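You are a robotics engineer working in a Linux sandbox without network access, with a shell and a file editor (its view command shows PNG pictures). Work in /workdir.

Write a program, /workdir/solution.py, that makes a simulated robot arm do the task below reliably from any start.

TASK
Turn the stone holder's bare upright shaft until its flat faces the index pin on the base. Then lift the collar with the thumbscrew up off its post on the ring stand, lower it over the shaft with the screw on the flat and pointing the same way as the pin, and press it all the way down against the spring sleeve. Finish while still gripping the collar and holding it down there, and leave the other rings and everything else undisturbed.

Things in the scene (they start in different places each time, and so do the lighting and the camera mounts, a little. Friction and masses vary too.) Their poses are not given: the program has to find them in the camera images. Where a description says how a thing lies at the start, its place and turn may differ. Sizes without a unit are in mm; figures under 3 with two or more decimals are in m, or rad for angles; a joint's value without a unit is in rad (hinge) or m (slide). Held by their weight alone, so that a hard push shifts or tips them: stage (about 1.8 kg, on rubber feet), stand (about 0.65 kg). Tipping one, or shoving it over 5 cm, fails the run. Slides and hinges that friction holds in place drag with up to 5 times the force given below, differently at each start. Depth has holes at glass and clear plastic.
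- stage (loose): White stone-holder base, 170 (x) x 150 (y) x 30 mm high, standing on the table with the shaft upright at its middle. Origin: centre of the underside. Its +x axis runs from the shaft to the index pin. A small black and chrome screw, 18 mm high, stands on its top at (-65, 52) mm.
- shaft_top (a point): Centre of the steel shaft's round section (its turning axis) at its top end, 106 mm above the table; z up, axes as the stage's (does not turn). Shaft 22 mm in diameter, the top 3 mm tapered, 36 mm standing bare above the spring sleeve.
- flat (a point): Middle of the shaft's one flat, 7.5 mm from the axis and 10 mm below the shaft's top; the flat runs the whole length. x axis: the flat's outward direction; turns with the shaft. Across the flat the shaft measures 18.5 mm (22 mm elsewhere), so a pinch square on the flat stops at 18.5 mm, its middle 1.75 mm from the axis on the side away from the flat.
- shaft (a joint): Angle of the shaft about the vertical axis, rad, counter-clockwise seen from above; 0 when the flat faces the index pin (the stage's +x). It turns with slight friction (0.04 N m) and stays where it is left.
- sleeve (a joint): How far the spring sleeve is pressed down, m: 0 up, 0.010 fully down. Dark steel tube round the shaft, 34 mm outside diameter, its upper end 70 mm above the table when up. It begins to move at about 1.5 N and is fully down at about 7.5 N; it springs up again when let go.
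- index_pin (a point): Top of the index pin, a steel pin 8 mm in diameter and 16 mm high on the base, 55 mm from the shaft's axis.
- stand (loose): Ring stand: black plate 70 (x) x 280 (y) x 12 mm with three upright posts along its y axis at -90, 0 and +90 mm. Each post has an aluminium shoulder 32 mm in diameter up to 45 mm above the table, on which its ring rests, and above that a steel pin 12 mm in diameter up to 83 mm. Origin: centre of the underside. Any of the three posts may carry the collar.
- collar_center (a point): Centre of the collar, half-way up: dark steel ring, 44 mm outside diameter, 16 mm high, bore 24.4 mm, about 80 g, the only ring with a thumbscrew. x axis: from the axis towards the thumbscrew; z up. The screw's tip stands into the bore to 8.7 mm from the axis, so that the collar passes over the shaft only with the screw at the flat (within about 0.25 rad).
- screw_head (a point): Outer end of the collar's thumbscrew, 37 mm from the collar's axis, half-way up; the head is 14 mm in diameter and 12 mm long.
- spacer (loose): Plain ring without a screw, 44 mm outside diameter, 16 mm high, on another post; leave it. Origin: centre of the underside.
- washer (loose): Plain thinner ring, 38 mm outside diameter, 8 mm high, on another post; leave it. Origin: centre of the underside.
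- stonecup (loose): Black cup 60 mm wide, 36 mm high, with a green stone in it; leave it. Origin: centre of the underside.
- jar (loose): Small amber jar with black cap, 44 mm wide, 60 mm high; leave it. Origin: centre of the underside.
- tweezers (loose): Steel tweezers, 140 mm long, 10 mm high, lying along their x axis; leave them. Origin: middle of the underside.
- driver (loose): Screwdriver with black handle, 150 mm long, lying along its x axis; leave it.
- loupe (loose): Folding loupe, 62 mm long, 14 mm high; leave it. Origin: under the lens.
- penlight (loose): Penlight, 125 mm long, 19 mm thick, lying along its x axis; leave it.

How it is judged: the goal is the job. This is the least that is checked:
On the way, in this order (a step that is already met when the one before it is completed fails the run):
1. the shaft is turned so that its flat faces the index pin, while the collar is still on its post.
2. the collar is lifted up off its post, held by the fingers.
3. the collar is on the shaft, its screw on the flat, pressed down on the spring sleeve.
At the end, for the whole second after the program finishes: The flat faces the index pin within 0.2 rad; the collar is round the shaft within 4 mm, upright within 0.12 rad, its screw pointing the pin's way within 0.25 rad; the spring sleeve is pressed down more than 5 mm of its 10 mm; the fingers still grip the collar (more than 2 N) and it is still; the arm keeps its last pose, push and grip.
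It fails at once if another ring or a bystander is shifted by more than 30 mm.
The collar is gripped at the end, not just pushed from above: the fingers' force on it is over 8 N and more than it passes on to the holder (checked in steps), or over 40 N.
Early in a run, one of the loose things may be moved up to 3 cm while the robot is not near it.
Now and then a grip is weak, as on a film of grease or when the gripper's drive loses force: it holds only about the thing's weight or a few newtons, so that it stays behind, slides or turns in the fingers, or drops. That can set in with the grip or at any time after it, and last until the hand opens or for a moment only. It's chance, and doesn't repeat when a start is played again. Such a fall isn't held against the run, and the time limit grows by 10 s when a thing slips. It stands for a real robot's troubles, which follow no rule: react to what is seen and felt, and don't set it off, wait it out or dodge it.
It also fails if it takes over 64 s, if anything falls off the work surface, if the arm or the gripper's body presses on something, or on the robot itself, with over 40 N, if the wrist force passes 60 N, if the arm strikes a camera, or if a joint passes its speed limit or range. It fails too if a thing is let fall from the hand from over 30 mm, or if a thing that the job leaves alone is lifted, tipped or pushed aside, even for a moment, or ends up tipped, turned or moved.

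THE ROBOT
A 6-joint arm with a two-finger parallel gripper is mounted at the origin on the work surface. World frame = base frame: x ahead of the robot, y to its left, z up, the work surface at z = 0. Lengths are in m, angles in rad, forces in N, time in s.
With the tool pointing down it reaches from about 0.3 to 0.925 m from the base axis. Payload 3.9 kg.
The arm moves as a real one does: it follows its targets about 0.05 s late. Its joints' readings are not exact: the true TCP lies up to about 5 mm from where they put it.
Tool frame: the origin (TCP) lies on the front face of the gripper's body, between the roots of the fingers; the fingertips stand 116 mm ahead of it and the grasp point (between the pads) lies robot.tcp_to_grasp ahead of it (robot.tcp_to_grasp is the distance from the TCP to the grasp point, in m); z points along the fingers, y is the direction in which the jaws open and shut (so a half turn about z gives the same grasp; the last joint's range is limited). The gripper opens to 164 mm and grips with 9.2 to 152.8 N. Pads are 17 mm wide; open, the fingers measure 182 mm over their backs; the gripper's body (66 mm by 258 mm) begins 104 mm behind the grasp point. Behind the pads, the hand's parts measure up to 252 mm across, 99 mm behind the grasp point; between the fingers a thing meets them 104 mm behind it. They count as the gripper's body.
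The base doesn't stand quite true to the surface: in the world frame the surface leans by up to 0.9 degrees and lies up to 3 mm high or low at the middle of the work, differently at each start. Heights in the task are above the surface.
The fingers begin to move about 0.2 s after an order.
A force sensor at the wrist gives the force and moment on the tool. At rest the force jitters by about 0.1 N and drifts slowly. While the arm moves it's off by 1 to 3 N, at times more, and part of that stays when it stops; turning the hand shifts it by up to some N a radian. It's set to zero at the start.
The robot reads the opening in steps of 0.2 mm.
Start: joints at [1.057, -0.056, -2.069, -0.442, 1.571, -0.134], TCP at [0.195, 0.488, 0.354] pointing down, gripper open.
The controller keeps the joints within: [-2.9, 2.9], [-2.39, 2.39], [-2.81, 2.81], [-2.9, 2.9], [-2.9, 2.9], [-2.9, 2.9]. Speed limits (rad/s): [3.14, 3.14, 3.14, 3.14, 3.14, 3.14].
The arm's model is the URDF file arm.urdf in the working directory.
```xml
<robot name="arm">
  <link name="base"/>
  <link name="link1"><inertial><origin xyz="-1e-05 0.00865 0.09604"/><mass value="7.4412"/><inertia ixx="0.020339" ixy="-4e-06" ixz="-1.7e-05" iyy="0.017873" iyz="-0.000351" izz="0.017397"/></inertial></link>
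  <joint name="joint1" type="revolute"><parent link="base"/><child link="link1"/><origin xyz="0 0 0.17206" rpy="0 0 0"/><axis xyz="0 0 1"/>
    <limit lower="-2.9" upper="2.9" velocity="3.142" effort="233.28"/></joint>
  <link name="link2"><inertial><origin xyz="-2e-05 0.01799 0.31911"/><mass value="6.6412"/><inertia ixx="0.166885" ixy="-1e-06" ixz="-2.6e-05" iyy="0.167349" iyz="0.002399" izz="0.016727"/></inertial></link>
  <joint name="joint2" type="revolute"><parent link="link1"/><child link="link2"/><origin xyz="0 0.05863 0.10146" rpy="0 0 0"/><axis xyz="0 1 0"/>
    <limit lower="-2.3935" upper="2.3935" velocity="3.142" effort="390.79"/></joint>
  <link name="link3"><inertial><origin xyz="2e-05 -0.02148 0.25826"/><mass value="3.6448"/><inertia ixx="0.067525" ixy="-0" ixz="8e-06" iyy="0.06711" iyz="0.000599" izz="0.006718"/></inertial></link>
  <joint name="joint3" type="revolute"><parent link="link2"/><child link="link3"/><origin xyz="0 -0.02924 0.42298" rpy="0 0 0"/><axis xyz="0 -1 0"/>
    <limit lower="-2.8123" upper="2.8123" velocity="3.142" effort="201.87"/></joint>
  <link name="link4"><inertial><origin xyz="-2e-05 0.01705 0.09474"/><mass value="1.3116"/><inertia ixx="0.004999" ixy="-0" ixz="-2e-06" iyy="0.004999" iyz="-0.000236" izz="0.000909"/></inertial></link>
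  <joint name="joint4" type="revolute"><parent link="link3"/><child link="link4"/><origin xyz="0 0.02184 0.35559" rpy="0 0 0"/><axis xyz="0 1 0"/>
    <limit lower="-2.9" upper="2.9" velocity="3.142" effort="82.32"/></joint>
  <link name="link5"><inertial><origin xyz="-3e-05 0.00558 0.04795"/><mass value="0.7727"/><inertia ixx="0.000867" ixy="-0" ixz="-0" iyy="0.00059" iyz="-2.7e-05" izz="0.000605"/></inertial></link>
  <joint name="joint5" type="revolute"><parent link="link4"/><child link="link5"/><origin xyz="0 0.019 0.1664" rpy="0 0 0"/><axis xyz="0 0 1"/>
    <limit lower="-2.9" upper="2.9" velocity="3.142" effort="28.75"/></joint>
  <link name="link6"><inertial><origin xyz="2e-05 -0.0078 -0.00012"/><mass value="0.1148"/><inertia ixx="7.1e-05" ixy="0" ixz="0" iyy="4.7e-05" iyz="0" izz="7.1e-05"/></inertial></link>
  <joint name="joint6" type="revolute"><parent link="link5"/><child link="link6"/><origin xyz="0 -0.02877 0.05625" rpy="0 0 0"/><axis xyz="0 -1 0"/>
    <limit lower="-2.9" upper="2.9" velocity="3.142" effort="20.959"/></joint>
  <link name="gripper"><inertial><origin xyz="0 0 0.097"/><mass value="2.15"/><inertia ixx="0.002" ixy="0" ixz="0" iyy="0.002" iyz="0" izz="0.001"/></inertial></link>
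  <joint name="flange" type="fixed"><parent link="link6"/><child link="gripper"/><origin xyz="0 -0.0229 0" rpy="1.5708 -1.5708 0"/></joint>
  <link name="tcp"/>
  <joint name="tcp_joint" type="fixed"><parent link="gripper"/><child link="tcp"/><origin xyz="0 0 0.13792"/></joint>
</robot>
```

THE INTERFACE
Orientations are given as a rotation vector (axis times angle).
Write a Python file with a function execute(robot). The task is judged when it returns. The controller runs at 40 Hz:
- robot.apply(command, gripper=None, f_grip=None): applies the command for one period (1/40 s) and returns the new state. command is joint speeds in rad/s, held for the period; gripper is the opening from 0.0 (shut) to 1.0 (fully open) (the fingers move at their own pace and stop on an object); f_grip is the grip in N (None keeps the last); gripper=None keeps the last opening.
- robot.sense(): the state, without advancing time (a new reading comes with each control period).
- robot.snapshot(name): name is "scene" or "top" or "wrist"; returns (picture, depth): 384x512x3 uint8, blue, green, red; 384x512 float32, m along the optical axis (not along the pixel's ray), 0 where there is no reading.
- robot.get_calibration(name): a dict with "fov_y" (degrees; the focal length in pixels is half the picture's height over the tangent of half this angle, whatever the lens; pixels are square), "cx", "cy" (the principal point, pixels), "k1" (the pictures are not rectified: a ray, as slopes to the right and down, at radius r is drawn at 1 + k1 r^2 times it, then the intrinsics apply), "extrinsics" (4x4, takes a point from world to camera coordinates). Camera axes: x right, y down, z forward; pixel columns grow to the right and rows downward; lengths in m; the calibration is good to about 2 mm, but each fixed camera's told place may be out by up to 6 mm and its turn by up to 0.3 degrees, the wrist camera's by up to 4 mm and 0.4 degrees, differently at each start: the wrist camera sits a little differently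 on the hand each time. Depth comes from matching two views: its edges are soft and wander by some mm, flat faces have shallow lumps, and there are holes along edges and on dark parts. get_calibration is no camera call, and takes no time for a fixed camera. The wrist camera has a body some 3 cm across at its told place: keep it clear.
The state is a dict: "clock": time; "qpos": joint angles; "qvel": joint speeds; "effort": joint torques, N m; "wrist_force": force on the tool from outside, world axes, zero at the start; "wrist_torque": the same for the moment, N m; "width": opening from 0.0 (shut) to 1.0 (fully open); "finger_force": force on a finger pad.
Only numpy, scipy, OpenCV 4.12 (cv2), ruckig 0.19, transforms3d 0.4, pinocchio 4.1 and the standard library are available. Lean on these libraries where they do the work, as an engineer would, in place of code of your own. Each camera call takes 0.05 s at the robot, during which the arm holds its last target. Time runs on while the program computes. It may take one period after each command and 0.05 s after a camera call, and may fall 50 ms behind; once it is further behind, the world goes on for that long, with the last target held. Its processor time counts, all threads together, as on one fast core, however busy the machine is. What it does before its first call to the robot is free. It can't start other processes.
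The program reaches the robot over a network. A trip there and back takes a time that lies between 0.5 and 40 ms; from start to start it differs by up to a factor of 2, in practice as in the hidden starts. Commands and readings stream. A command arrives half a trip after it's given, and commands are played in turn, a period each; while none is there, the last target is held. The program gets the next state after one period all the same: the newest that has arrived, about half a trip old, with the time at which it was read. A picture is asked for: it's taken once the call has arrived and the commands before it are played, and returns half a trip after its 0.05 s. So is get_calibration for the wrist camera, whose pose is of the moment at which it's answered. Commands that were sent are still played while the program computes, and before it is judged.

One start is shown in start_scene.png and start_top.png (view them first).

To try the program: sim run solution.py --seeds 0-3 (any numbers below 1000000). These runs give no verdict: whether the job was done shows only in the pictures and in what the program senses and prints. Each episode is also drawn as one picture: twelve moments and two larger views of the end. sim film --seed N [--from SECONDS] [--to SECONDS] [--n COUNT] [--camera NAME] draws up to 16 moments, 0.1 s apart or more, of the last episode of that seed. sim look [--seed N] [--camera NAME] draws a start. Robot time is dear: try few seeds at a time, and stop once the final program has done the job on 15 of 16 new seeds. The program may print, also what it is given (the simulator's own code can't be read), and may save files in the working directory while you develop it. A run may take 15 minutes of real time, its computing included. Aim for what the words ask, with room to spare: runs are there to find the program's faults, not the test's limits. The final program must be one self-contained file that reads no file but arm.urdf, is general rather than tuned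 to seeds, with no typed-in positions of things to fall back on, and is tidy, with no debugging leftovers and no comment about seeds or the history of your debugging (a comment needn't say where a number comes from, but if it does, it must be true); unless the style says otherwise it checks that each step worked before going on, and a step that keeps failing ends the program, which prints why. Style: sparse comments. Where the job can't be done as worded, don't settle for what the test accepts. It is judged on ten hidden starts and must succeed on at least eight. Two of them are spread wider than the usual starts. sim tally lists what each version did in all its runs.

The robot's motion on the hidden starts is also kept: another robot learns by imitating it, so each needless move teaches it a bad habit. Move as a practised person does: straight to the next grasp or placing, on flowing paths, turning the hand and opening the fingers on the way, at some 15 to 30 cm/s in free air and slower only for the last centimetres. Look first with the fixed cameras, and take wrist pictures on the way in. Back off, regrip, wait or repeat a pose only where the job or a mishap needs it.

View /workdir/start_scene.png

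View /workdir/start_top.png

```bash
cd /workdir; ls -la; cat arm.urdf | head -50; sim --help; sim run --help; sim look --help; sim film --help; nproc; python -V
```

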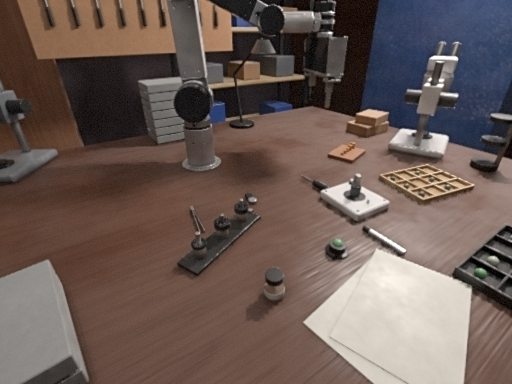

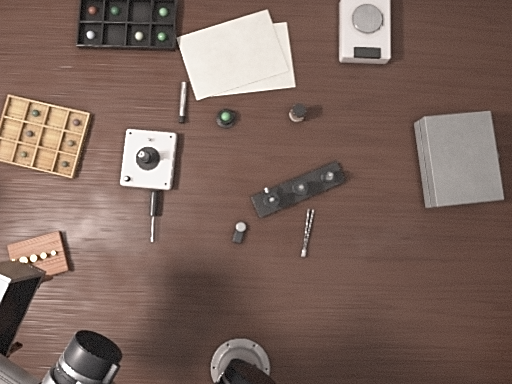

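```text
total 592
drwxr-xr-x  3 agent agent   4096 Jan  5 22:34 .
drwxr-xr-x 23 root  root    4096 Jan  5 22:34 ..
-rw-r--r--  1 agent agent   3058 Jan  1  1970 arm.urdf
drwxr-xr-x  2 agent agent   4096 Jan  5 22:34 pics
-rw-r--r--  1 agent agent 282940 Jan  1  1970 start_scene.png
-rw-r--r--  1 agent agent 299338 Jan  1  1970 start_top.png
<robot name="arm">
  <link name="base"/>
  <link name="link1"><inertial><origin xyz="-1e-05 0.00865 0.09604"/><mass value="7.4412"/><inertia ixx="0.020339" ixy="-4e-06" ixz="-1.7e-05" iyy="0.017873" iyz="-0.000351" izz="0.017397"/></inertial></link>
  <joint name="joint1" type="revolute"><parent link="base"/><child link="link1"/><origin xyz="0 0 0.17206" rpy="0 0 0"/><axis xyz="0 0 1"/>
    <limit lower="-2.9" upper="2.9" velocity="3.142" effort="233.28"/></joint>
  <link name="link2"><inertial><origin xyz="-2e-05 0.01799 0.31911"/><mass value="6.6412"/><inertia ixx="0.166885" ixy="-1e-06" ixz="-2.6e-05" iyy="0.167349" iyz="0.002399" izz="0.016727"/></inertial></link>
  <joint name="joint2" type="revolute"><parent link="link1"/><child link="link2"/><origin xyz="0 0.05863 0.10146" rpy="0 0 0"/><axis xyz="0 1 0"/>
    <limit lower="-2.3935" upper="2.3935" velocity="3.142" effort="390.79"/></joint>
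  <link name="link3"><inertial><origin xyz="2e-05 -0.02148 0.25826"/><mass value="3.6448"/><inertia ixx="0.067525" ixy="-0" ixz="8e-06" iyy="0.06711" iyz="0.000599" izz="0.006718"/></inertial></link>
  <joint name="joint3" type="revolute"><parent link="link2"/><child link="link3"/><origin xyz="0 -0.02924 0.42298" rpy="0 0 0"/><axis xyz="0 -1 0"/>
    <limit lower="-2.8123" upper="2.8123" velocity="3.142" effort="201.87"/></joint>
  <link name="link4"><inertial><origin xyz="-2e-05 0.01705 0.09474"/><mass value="1.3116"/><inertia ixx="0.004999" ixy="-0" ixz="-2e-06" iyy="0.004999" iyz="-0.000236" izz="0.000909"/></inertial></link>
  <joint name="joint4" type="revolute"><parent link="link3"/><child link="link4"/><origin xyz="0 0.02184 0.35559" rpy="0 0 0"/><axis xyz="0 1 0"/>
    <limit lower="-2.9" upper="2.9" velocity="3.142" effort="82.32"/></joint>
  <link name="link5"><inertial><origin xyz="-3e-05 0.00558 0.04795"/><mass value="0.7727"/><inertia ixx="0.000867" ixy="-0" ixz="-0" iyy="0.00059" iyz="-2.7e-05" izz="0.000605"/></inertial></link>
  <joint name="joint5" type="revolute"><parent link="link4"/><child link="link5"/><origin xyz="0 0.019 0.1664" rpy="0 0 0"/><axis xyz="0 0 1"/>
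    <limit lower="-2.9" upper="2.9" velocity="3.142" effort="28.75"/></joint>
  <link name="link6"><inertial><origin xyz="2e-05 -0.0078 -0.00012"/><mass value="0.1148"/><inertia ixx="7.1e-05" ixy="0" ixz="0" iyy="4.7e-05" iyz="0" izz="7.1e-05"/></inertial></link>
  <joint name="joint6" type="revolute"><parent link="link5"/><child link="link6"/><origin xyz="0 -0.02877 0.05625" rpy="0 0 0"/><axis xyz="0 -1 0"/>
    <limit lower="-2.9" upper="2.9" velocity="3.142" effort="20.959"/></joint>
  <link name="gripper"><inertial><origin xyz="0 0 0.097"/><mass value="2.15"/><inertia ixx="0.002" ixy="0" ixz="0" iyy="0.002" iyz="0" izz="0.001"/></inertial></link>
  <joint name="flange" type="fixed"><parent link="link6"/><child link="gripper"/><origin xyz="0 -0.0229 0" rpy="1.5708 -1.5708 0"/></joint>
  <link name="tcp"/>
  <joint name="tcp_joint" type="fixed"><parent link="gripper"/><child link="tcp"/><origin xyz="0 0 0.13792"/></joint>
</robot>usage: sim [-h] {run,look,film,tally} ...

positional arguments:
  {run,look,film,tally}

options:
  -h, --help            show this help message and exit
usage: sim run [-h] [--seeds SEEDS] [--film] program

positional arguments:
  program

options:
  -h, --help     show this help message and exit
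  --seeds SEEDS
  --film
usage: sim look [-h] [--seed SEED] [--camera CAMERA]

options:
  -h, --help       show this help message and exit
  --seed SEED
  --camera CAMERA
usage: sim film [-h] [--seed SEED] [--from START] [--to STOP] [--n N]
                [--camera CAMERA]

options:
  -h, --help       show this help message and exit
  --seed SEED
  --from START
  --to STOP
  --n N
  --camera CAMERA
4
Python 3.13.15
```

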